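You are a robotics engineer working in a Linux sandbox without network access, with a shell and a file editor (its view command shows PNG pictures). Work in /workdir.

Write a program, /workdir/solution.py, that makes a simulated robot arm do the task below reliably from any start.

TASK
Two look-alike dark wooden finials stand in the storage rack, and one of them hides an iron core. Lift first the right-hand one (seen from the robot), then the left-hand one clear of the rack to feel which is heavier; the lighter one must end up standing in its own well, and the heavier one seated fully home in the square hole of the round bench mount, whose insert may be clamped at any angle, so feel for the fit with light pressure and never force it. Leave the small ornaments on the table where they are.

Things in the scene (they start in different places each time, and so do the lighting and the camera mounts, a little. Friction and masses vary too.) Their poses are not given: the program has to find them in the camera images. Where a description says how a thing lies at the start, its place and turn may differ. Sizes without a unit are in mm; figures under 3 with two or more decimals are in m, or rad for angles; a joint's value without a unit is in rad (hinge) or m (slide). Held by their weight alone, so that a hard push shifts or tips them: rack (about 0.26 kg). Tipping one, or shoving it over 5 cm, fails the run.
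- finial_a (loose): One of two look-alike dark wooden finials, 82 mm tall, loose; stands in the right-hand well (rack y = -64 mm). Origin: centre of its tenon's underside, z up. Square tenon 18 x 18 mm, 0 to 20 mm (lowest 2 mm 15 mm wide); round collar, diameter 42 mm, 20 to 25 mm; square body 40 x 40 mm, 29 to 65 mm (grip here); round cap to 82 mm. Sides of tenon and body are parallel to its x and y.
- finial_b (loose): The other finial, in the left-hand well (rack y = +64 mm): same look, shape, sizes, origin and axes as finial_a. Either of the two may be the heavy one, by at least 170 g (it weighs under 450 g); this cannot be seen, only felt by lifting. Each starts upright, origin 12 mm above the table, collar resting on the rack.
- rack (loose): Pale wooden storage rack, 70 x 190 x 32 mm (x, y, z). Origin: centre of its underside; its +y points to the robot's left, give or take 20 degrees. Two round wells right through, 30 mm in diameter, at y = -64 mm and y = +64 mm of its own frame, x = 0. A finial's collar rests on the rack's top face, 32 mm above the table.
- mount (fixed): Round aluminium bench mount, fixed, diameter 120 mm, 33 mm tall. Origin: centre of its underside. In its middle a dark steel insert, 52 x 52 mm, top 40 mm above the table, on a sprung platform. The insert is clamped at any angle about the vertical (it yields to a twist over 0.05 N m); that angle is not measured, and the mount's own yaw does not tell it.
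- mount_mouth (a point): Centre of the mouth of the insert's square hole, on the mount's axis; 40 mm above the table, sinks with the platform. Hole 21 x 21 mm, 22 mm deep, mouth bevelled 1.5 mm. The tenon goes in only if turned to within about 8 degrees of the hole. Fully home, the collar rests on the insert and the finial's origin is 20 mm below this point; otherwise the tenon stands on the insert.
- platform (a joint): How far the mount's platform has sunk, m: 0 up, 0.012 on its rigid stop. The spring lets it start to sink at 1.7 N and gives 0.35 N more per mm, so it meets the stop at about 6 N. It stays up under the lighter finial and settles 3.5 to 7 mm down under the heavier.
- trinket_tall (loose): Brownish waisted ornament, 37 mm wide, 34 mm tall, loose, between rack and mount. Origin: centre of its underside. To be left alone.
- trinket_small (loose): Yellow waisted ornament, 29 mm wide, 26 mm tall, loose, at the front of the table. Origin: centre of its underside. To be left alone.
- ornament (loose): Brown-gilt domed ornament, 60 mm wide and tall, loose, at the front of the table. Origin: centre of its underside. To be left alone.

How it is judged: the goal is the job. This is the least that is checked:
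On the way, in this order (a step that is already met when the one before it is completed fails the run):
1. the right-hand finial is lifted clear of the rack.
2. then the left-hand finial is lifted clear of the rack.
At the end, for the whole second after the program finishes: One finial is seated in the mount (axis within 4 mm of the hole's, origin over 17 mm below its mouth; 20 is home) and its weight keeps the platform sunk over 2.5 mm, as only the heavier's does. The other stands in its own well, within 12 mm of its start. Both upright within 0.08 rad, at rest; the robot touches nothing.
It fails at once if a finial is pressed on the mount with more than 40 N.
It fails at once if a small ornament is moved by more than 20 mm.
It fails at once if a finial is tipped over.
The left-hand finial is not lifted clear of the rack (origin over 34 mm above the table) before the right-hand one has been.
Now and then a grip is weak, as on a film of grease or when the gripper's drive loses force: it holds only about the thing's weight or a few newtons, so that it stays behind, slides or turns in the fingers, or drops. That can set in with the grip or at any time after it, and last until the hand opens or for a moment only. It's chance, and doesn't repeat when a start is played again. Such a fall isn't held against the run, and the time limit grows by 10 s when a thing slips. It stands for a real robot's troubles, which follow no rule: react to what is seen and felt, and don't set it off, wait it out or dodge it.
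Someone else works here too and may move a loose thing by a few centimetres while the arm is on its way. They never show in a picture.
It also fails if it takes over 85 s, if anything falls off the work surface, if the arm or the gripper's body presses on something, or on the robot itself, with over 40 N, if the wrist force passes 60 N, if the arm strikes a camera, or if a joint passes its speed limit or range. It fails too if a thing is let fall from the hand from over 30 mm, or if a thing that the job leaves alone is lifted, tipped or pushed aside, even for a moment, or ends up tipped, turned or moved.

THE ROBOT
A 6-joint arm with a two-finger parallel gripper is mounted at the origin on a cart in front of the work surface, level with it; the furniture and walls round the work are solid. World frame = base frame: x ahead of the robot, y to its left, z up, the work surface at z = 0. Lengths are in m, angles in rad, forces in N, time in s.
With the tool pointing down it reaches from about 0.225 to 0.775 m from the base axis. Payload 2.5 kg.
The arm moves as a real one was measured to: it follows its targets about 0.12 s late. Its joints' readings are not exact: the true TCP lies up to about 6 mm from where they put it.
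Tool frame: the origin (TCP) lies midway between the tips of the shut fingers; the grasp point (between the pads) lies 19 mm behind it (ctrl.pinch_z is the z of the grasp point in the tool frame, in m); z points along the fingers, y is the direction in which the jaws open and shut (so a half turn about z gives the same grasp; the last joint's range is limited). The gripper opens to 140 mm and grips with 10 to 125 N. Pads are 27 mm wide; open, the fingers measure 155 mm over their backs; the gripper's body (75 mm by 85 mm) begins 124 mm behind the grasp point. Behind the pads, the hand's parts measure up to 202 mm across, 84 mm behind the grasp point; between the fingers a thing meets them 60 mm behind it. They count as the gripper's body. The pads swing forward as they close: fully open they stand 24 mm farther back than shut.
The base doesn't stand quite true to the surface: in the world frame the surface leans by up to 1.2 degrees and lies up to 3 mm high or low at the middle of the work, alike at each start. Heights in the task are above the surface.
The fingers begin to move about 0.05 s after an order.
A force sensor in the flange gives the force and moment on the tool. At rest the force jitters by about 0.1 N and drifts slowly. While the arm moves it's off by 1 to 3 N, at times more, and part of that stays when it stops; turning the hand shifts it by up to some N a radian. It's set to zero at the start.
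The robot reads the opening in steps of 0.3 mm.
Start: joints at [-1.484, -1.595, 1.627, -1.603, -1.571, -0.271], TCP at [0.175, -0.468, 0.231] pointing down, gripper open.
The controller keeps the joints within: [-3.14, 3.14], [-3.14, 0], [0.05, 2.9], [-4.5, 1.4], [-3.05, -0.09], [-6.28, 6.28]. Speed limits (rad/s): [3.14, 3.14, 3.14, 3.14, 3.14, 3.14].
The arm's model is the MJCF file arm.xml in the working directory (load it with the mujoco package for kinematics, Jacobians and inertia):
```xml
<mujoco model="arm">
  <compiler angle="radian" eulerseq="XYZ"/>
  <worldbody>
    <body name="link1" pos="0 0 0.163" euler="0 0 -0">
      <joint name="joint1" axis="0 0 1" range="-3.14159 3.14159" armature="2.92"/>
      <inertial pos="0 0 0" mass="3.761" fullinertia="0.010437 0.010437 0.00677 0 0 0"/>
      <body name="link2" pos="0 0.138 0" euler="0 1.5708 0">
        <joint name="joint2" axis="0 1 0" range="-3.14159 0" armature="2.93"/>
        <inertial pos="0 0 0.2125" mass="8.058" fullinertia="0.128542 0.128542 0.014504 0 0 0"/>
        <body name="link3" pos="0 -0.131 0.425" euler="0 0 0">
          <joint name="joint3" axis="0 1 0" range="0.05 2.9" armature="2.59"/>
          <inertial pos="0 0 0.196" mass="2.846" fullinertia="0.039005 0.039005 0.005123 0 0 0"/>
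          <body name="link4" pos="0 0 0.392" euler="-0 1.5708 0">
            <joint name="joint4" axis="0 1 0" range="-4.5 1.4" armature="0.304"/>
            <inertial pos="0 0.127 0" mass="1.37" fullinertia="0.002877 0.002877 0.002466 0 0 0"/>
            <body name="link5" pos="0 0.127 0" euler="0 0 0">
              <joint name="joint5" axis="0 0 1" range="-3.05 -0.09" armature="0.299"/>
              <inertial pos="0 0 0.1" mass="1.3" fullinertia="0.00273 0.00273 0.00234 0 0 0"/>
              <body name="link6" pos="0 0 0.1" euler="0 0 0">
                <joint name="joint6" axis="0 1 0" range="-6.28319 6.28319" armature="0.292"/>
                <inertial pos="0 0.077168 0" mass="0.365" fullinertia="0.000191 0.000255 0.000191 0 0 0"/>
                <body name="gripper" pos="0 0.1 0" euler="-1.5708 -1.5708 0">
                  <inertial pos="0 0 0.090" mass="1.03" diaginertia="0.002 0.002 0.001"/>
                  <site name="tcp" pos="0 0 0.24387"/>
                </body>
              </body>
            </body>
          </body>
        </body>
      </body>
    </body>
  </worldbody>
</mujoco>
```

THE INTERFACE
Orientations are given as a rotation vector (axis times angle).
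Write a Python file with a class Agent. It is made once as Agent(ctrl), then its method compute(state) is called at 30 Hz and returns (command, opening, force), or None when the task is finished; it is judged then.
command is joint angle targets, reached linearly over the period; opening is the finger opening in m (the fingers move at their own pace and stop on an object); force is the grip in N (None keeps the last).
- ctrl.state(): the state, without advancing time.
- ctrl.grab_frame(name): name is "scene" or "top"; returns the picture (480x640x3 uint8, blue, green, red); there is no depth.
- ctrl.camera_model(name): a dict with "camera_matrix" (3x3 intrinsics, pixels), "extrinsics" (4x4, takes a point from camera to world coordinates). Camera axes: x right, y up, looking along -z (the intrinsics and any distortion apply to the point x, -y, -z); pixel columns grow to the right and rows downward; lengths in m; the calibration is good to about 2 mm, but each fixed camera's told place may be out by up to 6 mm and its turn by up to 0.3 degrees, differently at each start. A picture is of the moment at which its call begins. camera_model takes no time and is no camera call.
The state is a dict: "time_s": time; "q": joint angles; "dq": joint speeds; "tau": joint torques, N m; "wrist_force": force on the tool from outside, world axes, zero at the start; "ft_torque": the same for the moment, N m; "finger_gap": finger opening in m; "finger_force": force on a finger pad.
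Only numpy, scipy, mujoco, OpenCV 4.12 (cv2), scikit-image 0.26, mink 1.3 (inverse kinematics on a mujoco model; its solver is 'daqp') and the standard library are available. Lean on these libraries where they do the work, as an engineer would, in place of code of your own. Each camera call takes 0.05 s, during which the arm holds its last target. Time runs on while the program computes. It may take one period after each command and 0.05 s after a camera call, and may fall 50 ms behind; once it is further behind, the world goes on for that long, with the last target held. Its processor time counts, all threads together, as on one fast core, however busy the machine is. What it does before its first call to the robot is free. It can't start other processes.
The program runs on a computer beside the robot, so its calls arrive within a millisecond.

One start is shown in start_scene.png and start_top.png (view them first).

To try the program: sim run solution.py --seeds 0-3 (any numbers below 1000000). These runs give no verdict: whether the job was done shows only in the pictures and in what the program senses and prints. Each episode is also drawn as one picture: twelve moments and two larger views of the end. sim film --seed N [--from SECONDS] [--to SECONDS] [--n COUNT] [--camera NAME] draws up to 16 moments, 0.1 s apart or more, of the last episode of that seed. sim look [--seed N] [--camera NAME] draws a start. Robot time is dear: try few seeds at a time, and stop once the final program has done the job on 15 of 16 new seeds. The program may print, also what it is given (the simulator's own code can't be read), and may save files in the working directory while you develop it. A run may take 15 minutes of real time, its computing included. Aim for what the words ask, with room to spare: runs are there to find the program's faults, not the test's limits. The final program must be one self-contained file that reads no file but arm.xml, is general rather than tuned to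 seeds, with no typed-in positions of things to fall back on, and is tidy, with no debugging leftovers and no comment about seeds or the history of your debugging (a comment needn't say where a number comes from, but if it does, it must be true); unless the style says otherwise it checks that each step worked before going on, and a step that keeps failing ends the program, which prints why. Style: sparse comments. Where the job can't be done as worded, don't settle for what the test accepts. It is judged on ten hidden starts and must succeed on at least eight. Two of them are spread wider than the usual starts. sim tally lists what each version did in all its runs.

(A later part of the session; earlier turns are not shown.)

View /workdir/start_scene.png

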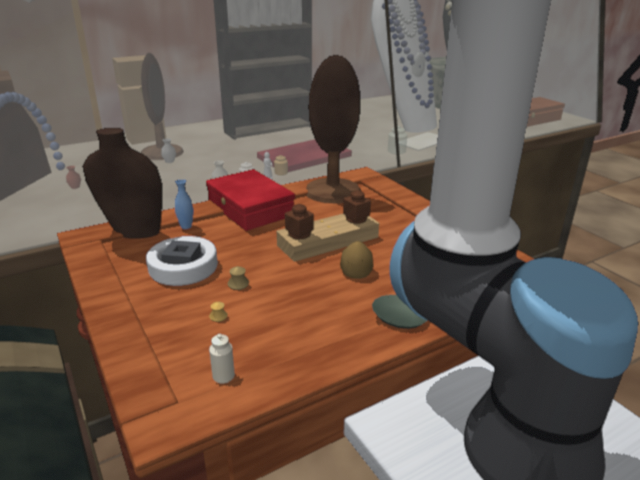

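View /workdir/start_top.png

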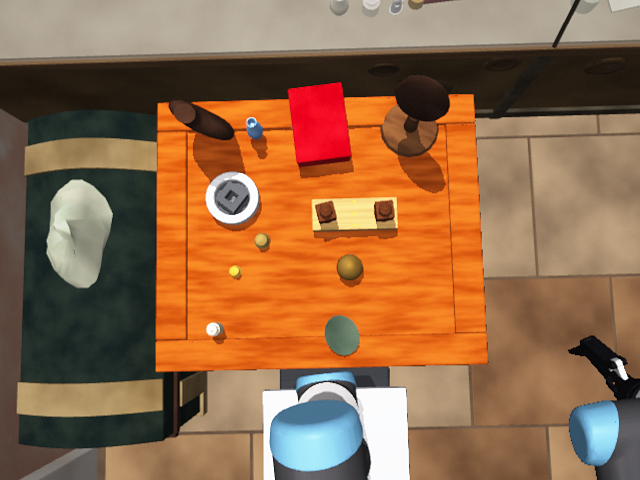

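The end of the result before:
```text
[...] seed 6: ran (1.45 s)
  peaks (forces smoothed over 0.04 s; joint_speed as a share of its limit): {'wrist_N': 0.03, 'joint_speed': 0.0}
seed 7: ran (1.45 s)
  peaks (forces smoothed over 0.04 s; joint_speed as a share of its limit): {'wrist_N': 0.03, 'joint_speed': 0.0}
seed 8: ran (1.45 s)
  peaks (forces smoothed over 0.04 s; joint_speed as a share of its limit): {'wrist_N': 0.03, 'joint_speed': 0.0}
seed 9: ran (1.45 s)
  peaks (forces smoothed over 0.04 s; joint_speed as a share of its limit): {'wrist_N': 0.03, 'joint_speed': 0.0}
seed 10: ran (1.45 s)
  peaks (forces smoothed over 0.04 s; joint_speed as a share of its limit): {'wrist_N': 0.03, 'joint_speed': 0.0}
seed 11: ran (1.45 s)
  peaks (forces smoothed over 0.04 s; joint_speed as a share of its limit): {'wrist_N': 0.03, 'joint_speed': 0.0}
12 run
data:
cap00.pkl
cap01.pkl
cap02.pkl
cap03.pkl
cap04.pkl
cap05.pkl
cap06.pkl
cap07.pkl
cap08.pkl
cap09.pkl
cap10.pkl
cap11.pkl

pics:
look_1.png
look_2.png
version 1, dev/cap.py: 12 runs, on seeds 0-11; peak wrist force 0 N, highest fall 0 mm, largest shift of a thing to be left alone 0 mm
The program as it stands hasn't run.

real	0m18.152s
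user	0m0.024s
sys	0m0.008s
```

```bash
cd /workdir; cat > dev/util.py <<'E'
import numpy as np, cv2, pickle, glob
def proj(cam,P):
    E=np.array(cam['extrinsics']);K=np.array(cam['camera_matrix'])
    p=(np.asarray(P)-E[:3,3])@E[:3,:3]*[1,-1,-1]
    p=p@K.T
    return p[...,:2]/p[...,2:]
def ortho(img,cam,c,half,z,res):
    hx,hy=half
    x=c[0]-np.arange(-hx,hx,res); y=c[1]-np.arange(-hy,hy,res)
    X,Y=np.meshgrid(x,y,indexing='ij')
    uv=proj(cam,np.stack([X,Y,np.full_like(X,z)],-1)).astype(np.float32)
    return cv2.remap(img,uv[...,0],uv[...,1],cv2.INTER_CUBIC)
def grid(ims,n):
    while len(ims)%n: ims.append(ims[0]*0)
    return np.vstack([np.hstack(ims[i:i+n]) for i in range(0,len(ims),n)])
E
cat > dev/v.py <<'E'
from util import *
D=[pickle.load(open(f,'rb')) for f in sorted(glob.glob('../data/cap*.pkl'))]
cv2.imwrite('../pics/a.png',grid([ortho(*d['top'],(0.5,0),(.32,.4),0,.0016) for d in D],4))
cv2.imwrite('../pics/b.png',grid([d['scene'][0][40:420,40:540] for d in D],4))
print(np.std(D[0]['top'][0].astype(float)-D[0]['top2']))
E
cd dev; python v.py
```

View /workdir/pics/a.png

View /workdir/pics/b.png

```text
1.309575062628545
```

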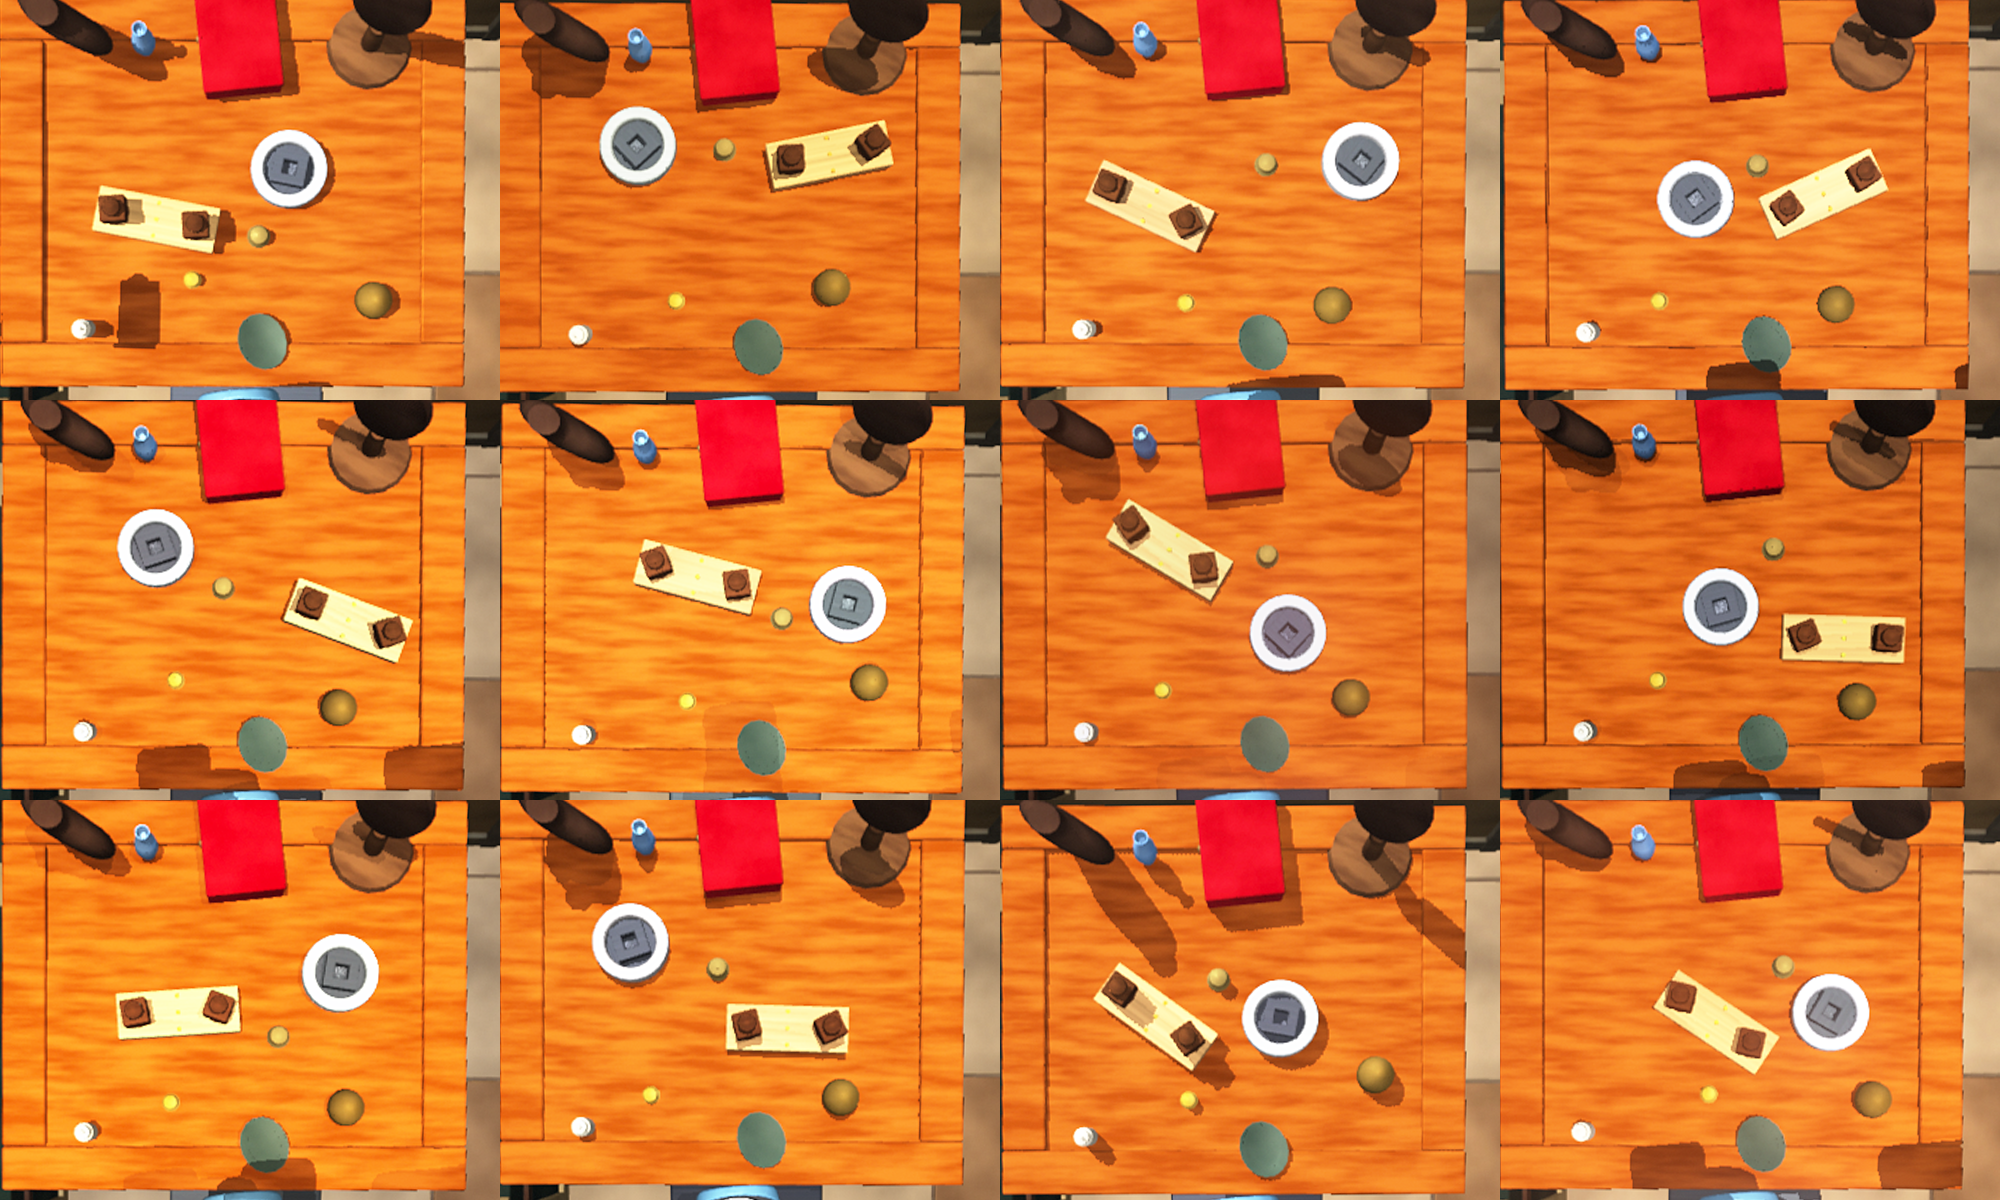

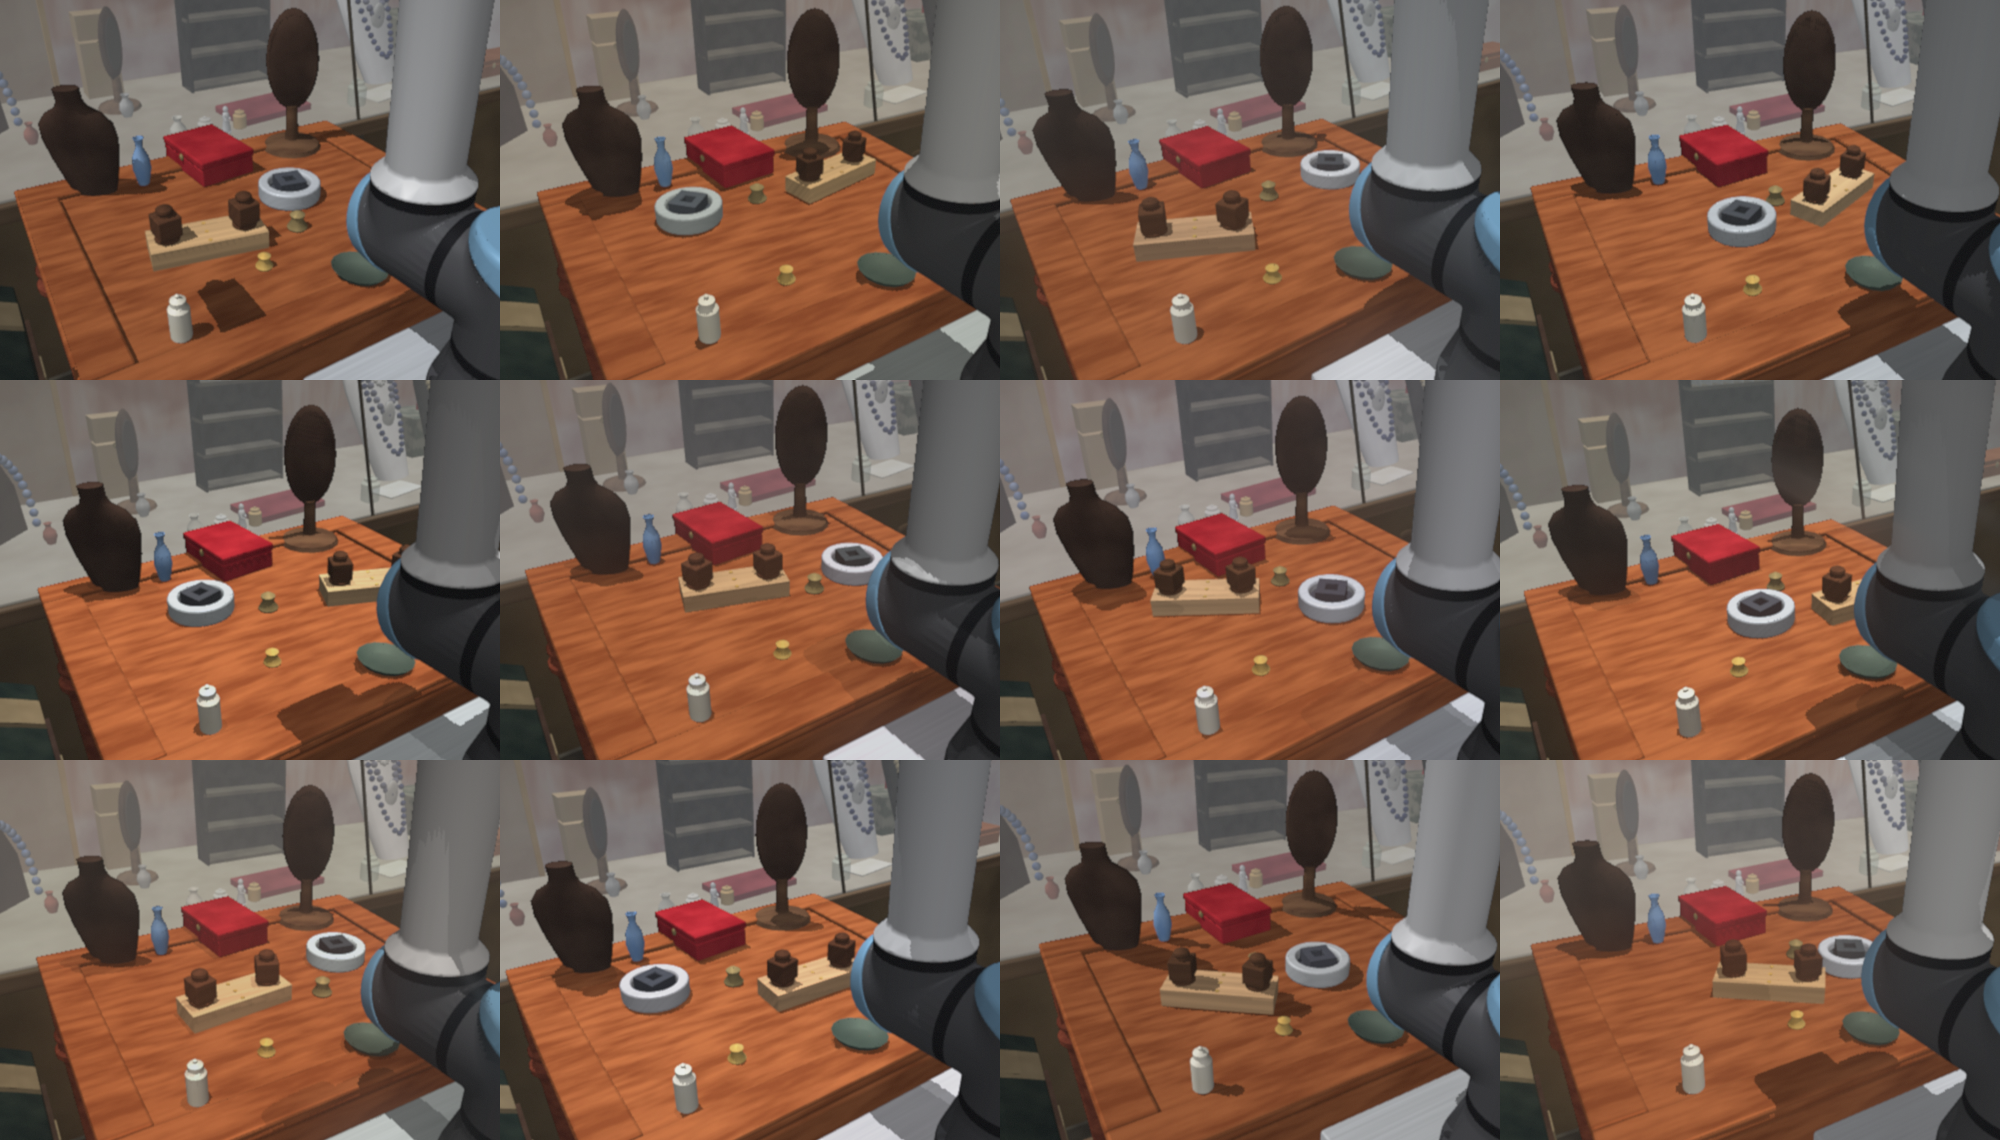

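```bash
cd /workdir/dev; cat > v.py <<'E'
from util import *
D=[pickle.load(open(f,'rb')) for f in sorted(glob.glob('../data/cap*.pkl'))]
M=[(289,168),(138,145),(360,160),(195,198),(155,147),(348,203),(288,232),(220,206),(340,172),(130,141),(280,217),(330,211)]
R=[(157,218),(330,155),(150,205),(323,193),(347,218),(197,176),(170,150),(343,237),(178,212),(287,228),(155,216),(215,220)]
w=lambda p:(.82-p[1]*.0016-.006,.4-p[0]*.0016)
cv2.imwrite('../pics/a.png',grid([ortho(*d['top'],w(m),(.075,.075),0.04,.0004) for d,m in zip(D,M)],4))
cv2.imwrite('../pics/b.png',grid([ortho(*d['top'],w(m),(.09,.12),0.04,.0004) for d,m in zip(D,R)],3))
E
python v.py
```

View /workdir/pics/a.png

View /workdir/pics/b.png

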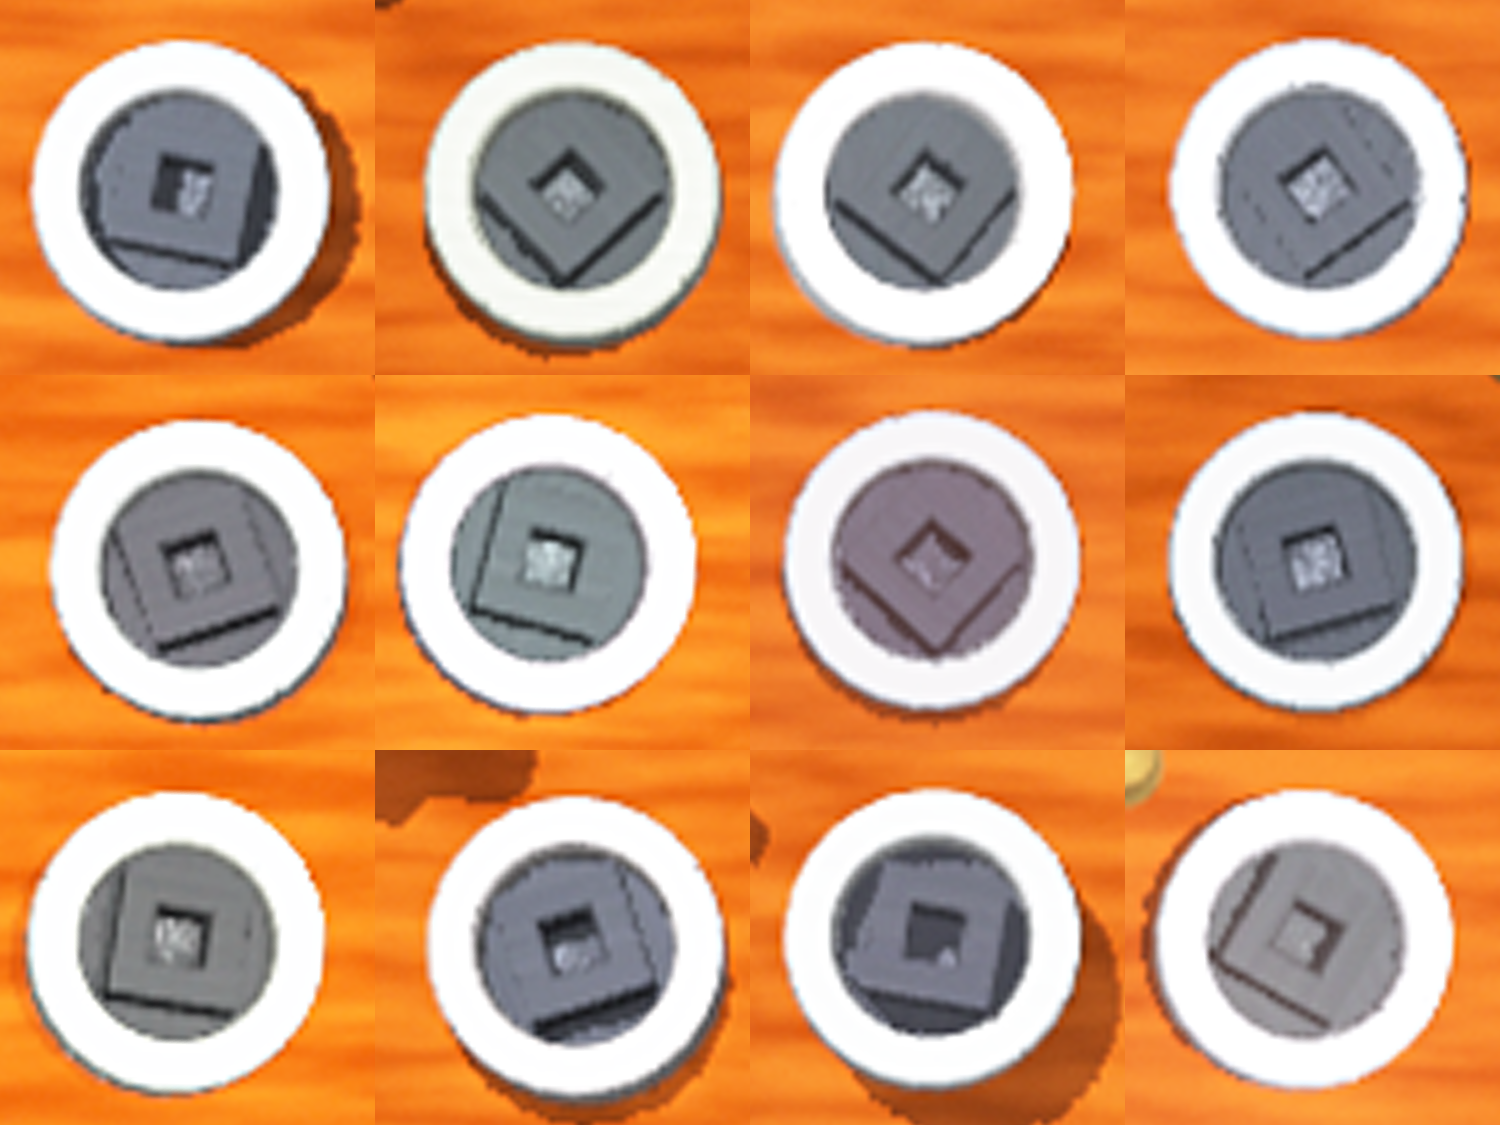

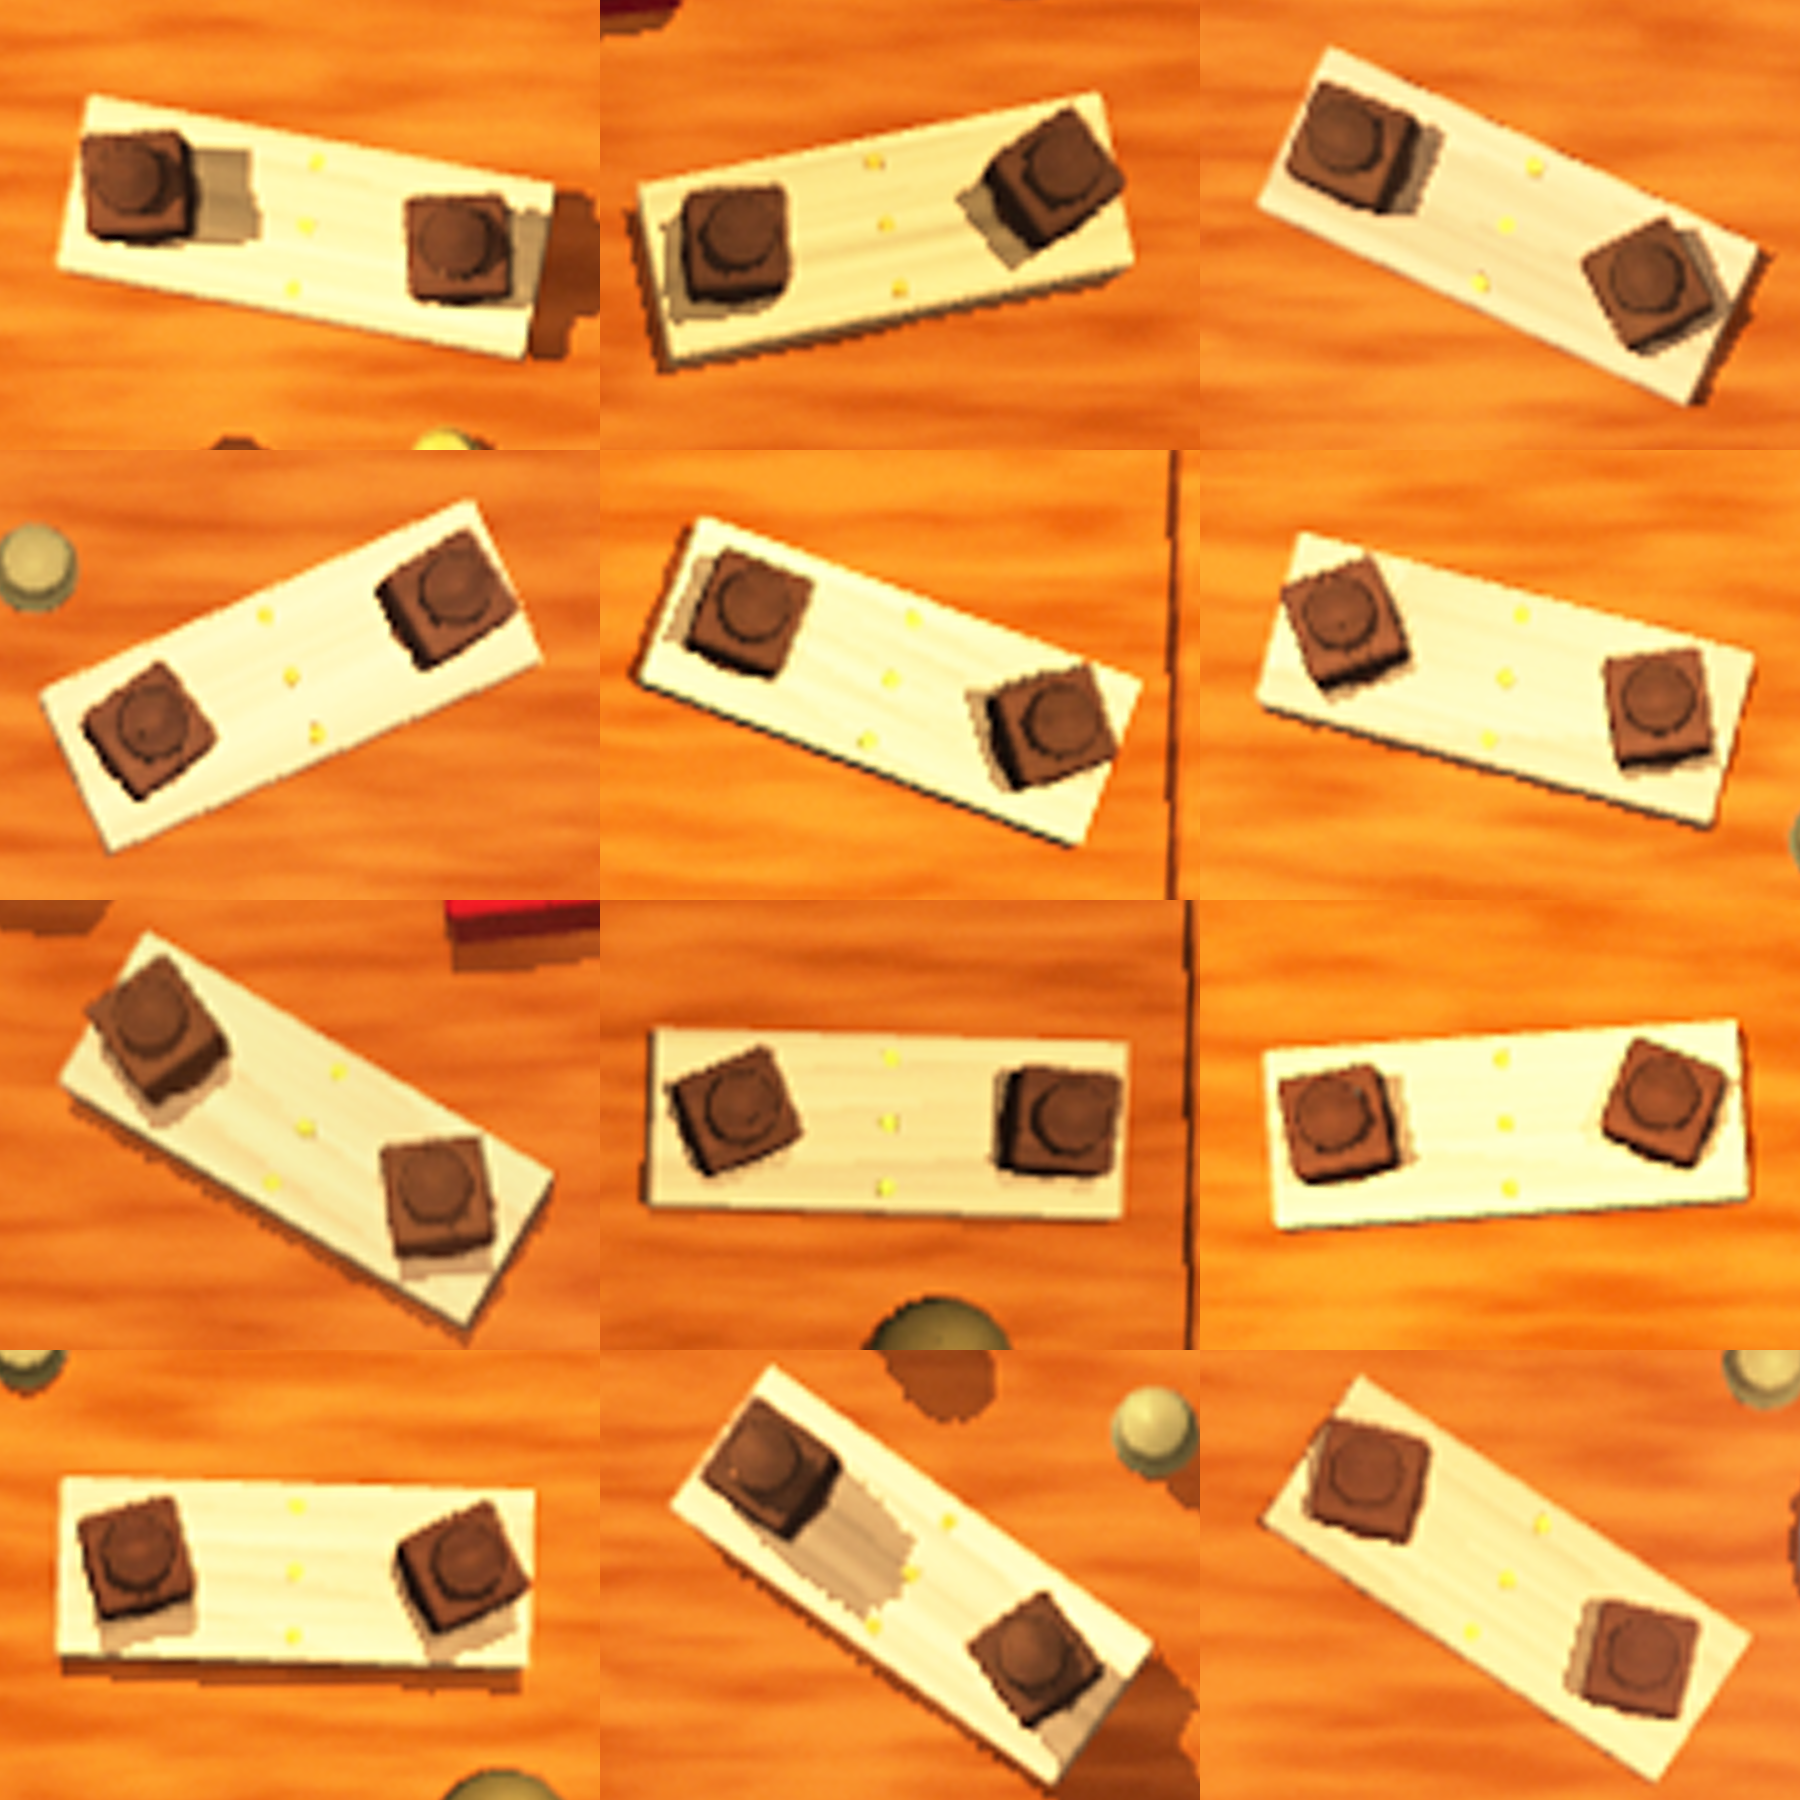

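```bash
cd /workdir/dev; cat > vis.py <<'E'
import cv2
import mink
import mujoco
import numpy as np
from scipy.optimize import least_squares
from scipy.special import expit

DT = 1 / 30
QUARTER = np.pi / 2

# Heights are above the table, except those of a finial's parts, which are above its origin.
RACK_HALF, RACK_TOP, WELL_Y = (0.035, 0.095), 0.032, 0.064
BODY_WIDTH, BODY_LOW, BODY_HIGH, COLLAR_RADIUS, COLLAR_LOW = 0.040, 0.029, 0.065, 0.021, 0.020
IN_WELL = RACK_TOP - COLLAR_LOW
RING_INNER, RING_OUTER, RING_TOP, MOUTH = 0.040, 0.060, 0.033, 0.040
REACH_CENTRE, REACH_HALF = (0.5, 0.0), (0.32, 0.44)


class Failure(Exception):
    pass


def unit(angle):
    return np.array([np.cos(angle), np.sin(angle)])


def wrap(angle, period):
    return (angle + period / 2) % period - period / 2


def box_distance(points, centre, yaw, half):
    d = points - centre
    return np.maximum(abs(d @ unit(yaw)) - half[0], abs(d @ unit(yaw + QUARTER)) - half[1])


def disc_distance(points, centre, radius):
    return np.linalg.norm(points - centre, axis=-1) - radius


def cover(distance):
    """Blurred outline: 1 inside a shape, 0 outside."""
    return expit(-distance / 0.0007)


def grid(centre, half, step):
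    axes = [c + step * np.arange(-round(h / step), round(h / step) + 1) for c, h in zip(centre, half)]
    return np.stack(np.meshgrid(*axes, indexing="ij"), -1)


class View:
    """A picture, sampled on level planes of the world."""

    def __init__(self, image, model):
        self.image = image.astype(np.float32)
        self.matrix = np.array(model["camera_matrix"])
        pose = np.array(model["extrinsics"])
        self.axes, self.eye = pose[:3, :3] * [1, -1, -1], pose[:3, 3]

    def sample(self, points, z):
        world = np.concatenate([points, np.full_like(points[..., :1], z)], -1)
        p = (world - self.eye) @ (self.axes @ self.matrix.T)
        pixels = (p[..., :2] / p[..., 2:]).astype(np.float32)
        return cv2.remap(self.image, pixels, None, cv2.INTER_CUBIC, borderMode=cv2.BORDER_REPLICATE)

    def slide(self, xy, z_from, z_to):
        """Move a point along its line of sight to another height."""
        return self.eye[:2] + (xy - self.eye[:2]) * (self.eye[2] - z_to) / (self.eye[2] - z_from)


def best_match(feature, points, template):
    scores = cv2.matchTemplate(feature.astype(np.float32), template.astype(np.float32), cv2.TM_CCOEFF_NORMED)
    i, j = np.unravel_index(scores.argmax(), scores.shape)
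    return scores[i, j], points[i + template.shape[0] // 2, j + template.shape[1] // 2]


def paleness(bgr):
    """1 on the rack's wood, lit or shaded; 0 on the table, the finials and anything grey."""
    b, g, r = np.moveaxis(bgr + 1, -1, 0)
    return np.clip((g / r - 0.68) / 0.12, 0, 1) * np.clip((b / r - 0.28) / 0.16, 0, 1) * np.clip((0.9 - b / r) / 0.06, 0, 1)


def wells(rack):
    return [rack[:2] + side * WELL_Y * unit(rack[2] + QUARTER) for side in (-1, 1)]


def find_rack(view):
    """x, y, yaw."""
    points = grid(REACH_CENTRE, REACH_HALF, 0.004)
    pale = paleness(view.sample(points, RACK_TOP))
    local = grid((0, 0), (0.1, 0.112), 0.004)
    matches = []
    for yaw in np.radians(np.arange(-60, 61, 6)):
        template = cover(box_distance(local, 0, yaw, RACK_HALF))
        for well in wells(np.array([0, 0, yaw])):
            template *= 1 - 0.7 * cover(disc_distance(local, well, 0.024))
        matches.append((*best_match(pale, points, template), yaw))
    score, centre, yaw = max(matches, key=lambda m: m[0])
    if score < 0.6:
        raise Failure("the rack is not to be seen")
    points = grid(centre, (0.115, 0.115), 0.002)
    pale = paleness(view.sample(points, RACK_TOP))
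    use = abs(box_distance(points, centre, yaw, RACK_HALF)) < 0.010
    for well in wells(np.array([*centre, yaw])):
        use &= disc_distance(points, view.slide(well, IN_WELL + 0.05, RACK_TOP), 0.033) > 0
    points, pale = points[use], pale[use]
    fit = least_squares(lambda p: cover(box_distance(points, p[:2], p[2], RACK_HALF)) - pale,
                        [*centre, yaw], x_scale=[0.001, 0.001, 0.02], ftol=1e-3)
    return fit.x,score


def find_finial(view, near, base):
    """x, y, yaw of an upright finial whose origin is at the height `base`, or None."""
    top = base + BODY_HIGH
    points = grid(near, (0.042, 0.042), 0.0015)
    green = view.sample(points, top)[..., 1]
    wood = np.median(green[disc_distance(points, near, 0.015) < 0])
    dark = np.clip((1.9 * wood - green) / (0.7 * wood), 0, 1)

    def outline(p):
        parts = [box_distance(points, view.slide(p[:2], base + z, top), p[2], (BODY_WIDTH / 2,) * 2)
                 for z in np.linspace(BODY_LOW, BODY_HIGH, 3)]
        parts.append(disc_distance(points, view.slide(p[:2], base + COLLAR_LOW, top), COLLAR_RADIUS))
        return cover(np.min(parts, 0))

    fits = [least_squares(lambda p: (outline(p) - dark).ravel(), [*near, yaw], x_scale=[0.001, 0.001, 0.05],
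                          ftol=1e-3, max_nfev=15) for yaw in (-0.4, 0.4)]
    pose = min(fits, key=lambda f: f.cost).x
    shape = outline(pose)
    return pose, np.corrcoef(shape.ravel(),dark.ravel())[0,1]


def find_mount(view):
    """x, y of the mount and the yaw of its insert."""
    def ring(points, centre):
        return cover(disc_distance(points, centre, RING_OUTER)) - cover(disc_distance(points, centre, RING_INNER))

    points = grid(REACH_CENTRE, REACH_HALF, 0.004)
    local = grid((0, 0), (0.072, 0.072), 0.004)
    template = ring(local, 0) + 0.4 * cover(disc_distance(local, 0, RING_INNER))
    score, centre = best_match(view.sample(points, RING_TOP)[..., 0], points, template)
    if score < 0.7:
        raise Failure("the mount is not to be seen")
    points = grid(centre, (0.07, 0.07), 0.0015)
    blue = view.sample(points, RING_TOP)[..., 0]
    low = np.percentile(blue[disc_distance(points, centre, 0.035) < 0], 80)
    high = np.median(blue[ring(points, centre) > 0.9])
    bright = np.clip((blue - low) / (high - low), 0, 1)
    centre = least_squares(lambda p: (ring(points, p) - bright).ravel(), centre, x_scale=0.001, ftol=1e-4).x

    # The insert's angle is the one at which its outer edges and those of the hole show most sharply.
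    angles = np.radians(np.arange(0, 360, 1.0))
    normal, along = unit(angles).T[:, None, None], unit(angles + QUARTER).T[:, None, None]
    sharpness = 0
    for offset, half_length in ((0.026, 0.021), (0.0115, 0.009)):
        across = offset + np.linspace(-0.004, 0.004, 9)[:, None, None]
        points = centre + normal * across + along * np.linspace(-half_length, half_length, 15)[:, None]
        profiles = view.sample(points.reshape(360, -1, 2), MOUTH).mean(-1).reshape(360, 9, 15).mean(-1)
        sharpness = sharpness + half_length * (np.diff(profiles) ** 2).sum(1)
    sh=sharpness.reshape(4, 90).sum(0)
    return np.array([*centre, angles[sh.argmax()]]),score,sh.max()/np.median(sh)
E
cat > v.py <<'E'
from util import ortho,grid as G,pickle,glob
from vis import *
import time
D=[pickle.load(open(f,'rb')) for f in sorted(glob.glob('../data/cap*.pkl'))]
def box(im,c0,half,p,h,res=.0004):
    P=[p[:2]+a*h[0]*unit(p[2])+b*h[1]*unit(p[2]+QUARTER) for a,b in((1,1),(1,-1),(-1,-1),(-1,1))]
    uv=np.array([[(c0[1]+half[1]-q[1])/res,(c0[0]+half[0]-q[0])/res] for q in P])
    cv2.polylines(im,[np.round(uv).astype(np.int32)],True,(0,255,0),1)
A=[];B=[]
for d in D:
    v=View(*d['top']);t=time.process_time()
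    r,s=find_rack(v);t1=time.process_time();F=[find_finial(v,w,IN_WELL) for w in wells(r)];t2=time.process_time();m,ms,sh=find_mount(v);t3=time.process_time()
    print(r.round(3),round(s,2),[(((f[0][:2]-w)*1000).round(1),f[1].round(2)) for f,w in zip(F,wells(r))],m.round(3),round(ms,2),round(sh,1),np.diff([t,t1,t2,t3]).round(2))
    im=ortho(*d['top'],m,(.07,.07),.04,.0004);box(im,m,(.07,.07),m,(.026,.026));box(im,m,(.07,.07),m,(.012,.012));A.append(im)
    im=ortho(*d['top'],r,(.09,.12),.032,.0004);box(im,r,(.09,.12),r,RACK_HALF)
    for f,_ in F: box(im,r,(.09,.12),np.r_[v.slide(f[:2],.077,.032),f[2]],(.0207,.0207))
    B.append(im)
cv2.imwrite('../pics/a.png',G(A,4));cv2.imwrite('../pics/b.png',G(B,3))
E
OMP_NUM_THREADS=1 python v.py
```

View /workdir/pics/a.png

View /workdir/pics/b.png

```text
[ 0.466  0.147 -0.191] 0.9 [(array([-0.5, -0.8]), np.float64(0.72)), (array([-0.5, -0.6]), np.float64(0.92))] [ 0.545 -0.059  1.361] 0.96 6.2 [0.02 0.06 0.02]
[ 0.411  0.326 -0.939] 1.0 [(array([0., 0.]), np.float64(nan)), (array([0., 0.]), np.float64(0.18))] [0.583 0.176 0.75 ] 0.96 8.3 [0.02 0.03 0.02]
[ 0.487  0.158 -0.436] 0.9 [(array([-0.5, -1.4]), np.float64(0.85)), (array([-0.7, -0.8]), np.float64(0.9))] [ 0.558 -0.171  0.89 ] 0.96 11.4 [0.02 0.04 0.02]
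[ 0.419  0.281 -1.048] 1.0 [(array([0. , 0.1]), np.float64(0.02)), (array([-0.1,  0. ]), np.float64(0.03))] [0.498 0.086 0.628] 0.94 8.0 [0.02 0.02 0.02]
[ 0.464 -0.152 -0.364] 0.88 [(array([1.3, 0.2]), np.float64(0.85)), (array([-0.1, -0.3]), np.float64(0.8))] [0.578 0.149 0.332] 0.96 9.3 [0.02 0.04 0.02]
[ 0.41   0.264 -0.523] 1.0 [(array([0., 0.]), np.float64(nan)), (array([0.1, 0.1]), np.float64(-0.12))] [ 0.49  -0.152  1.309] 0.96 8.3 [0.02 0.01 0.02]
[ 0.696 -0.039 -0.837] 1.0 [(array([ 0., -0.]), np.float64(nan)), (array([0.2, 0.1]), np.float64(0.09))] [ 0.445 -0.059  0.82 ] 0.97 9.8 [0.02 0.02 0.02]
[ 0.41   0.28  -1.048] 1.0 [(array([0., 0.]), np.float64(nan)), (array([-0.1,  0. ]), np.float64(0.29))] [0.486 0.047 0.262] 0.95 5.5 [0.02 0.03 0.02]
[ 0.623  0.2   -1.047] 1.0 [(array([ 0., -0.]), np.float64(nan)), (array([ 0.1, -0.1]), np.float64(-0.01))] [ 0.539 -0.14   1.414] 0.97 7.9 [0.02 0.03 0.02]
[ 0.419  0.305 -1.045] 1.0 [(array([0., 0.]), np.float64(nan)), (array([-0.8,  0.9]), np.float64(0.24))] [0.587 0.188 0.314] 0.96 5.1 [0.02 0.02 0.02]
[ 0.676 -0.007 -1.044] 1.0 [(array([10.1,  2. ]), np.float64(0.38)), (array([-1.5,  7.1]), np.float64(0.2))] [ 0.468 -0.046  1.396] 0.95 3.4 [0.02 0.07 0.02]
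[ 0.525  0.28  -1.047] 1.0 [(array([0., 0.]), np.float64(0.06)), (array([0., 0.]), np.float64(0.02))] [ 0.477 -0.126  1.047] 0.97 10.6 [0.02 0.01 0.02]
numpy/lib/_function_base_impl.py:3065: RuntimeWarning: invalid value encountered in divide
  c /= stddev[:, None]
numpy/lib/_function_base_impl.py:3066: RuntimeWarning: invalid value encountered in divide
  c /= stddev[None, :]
```

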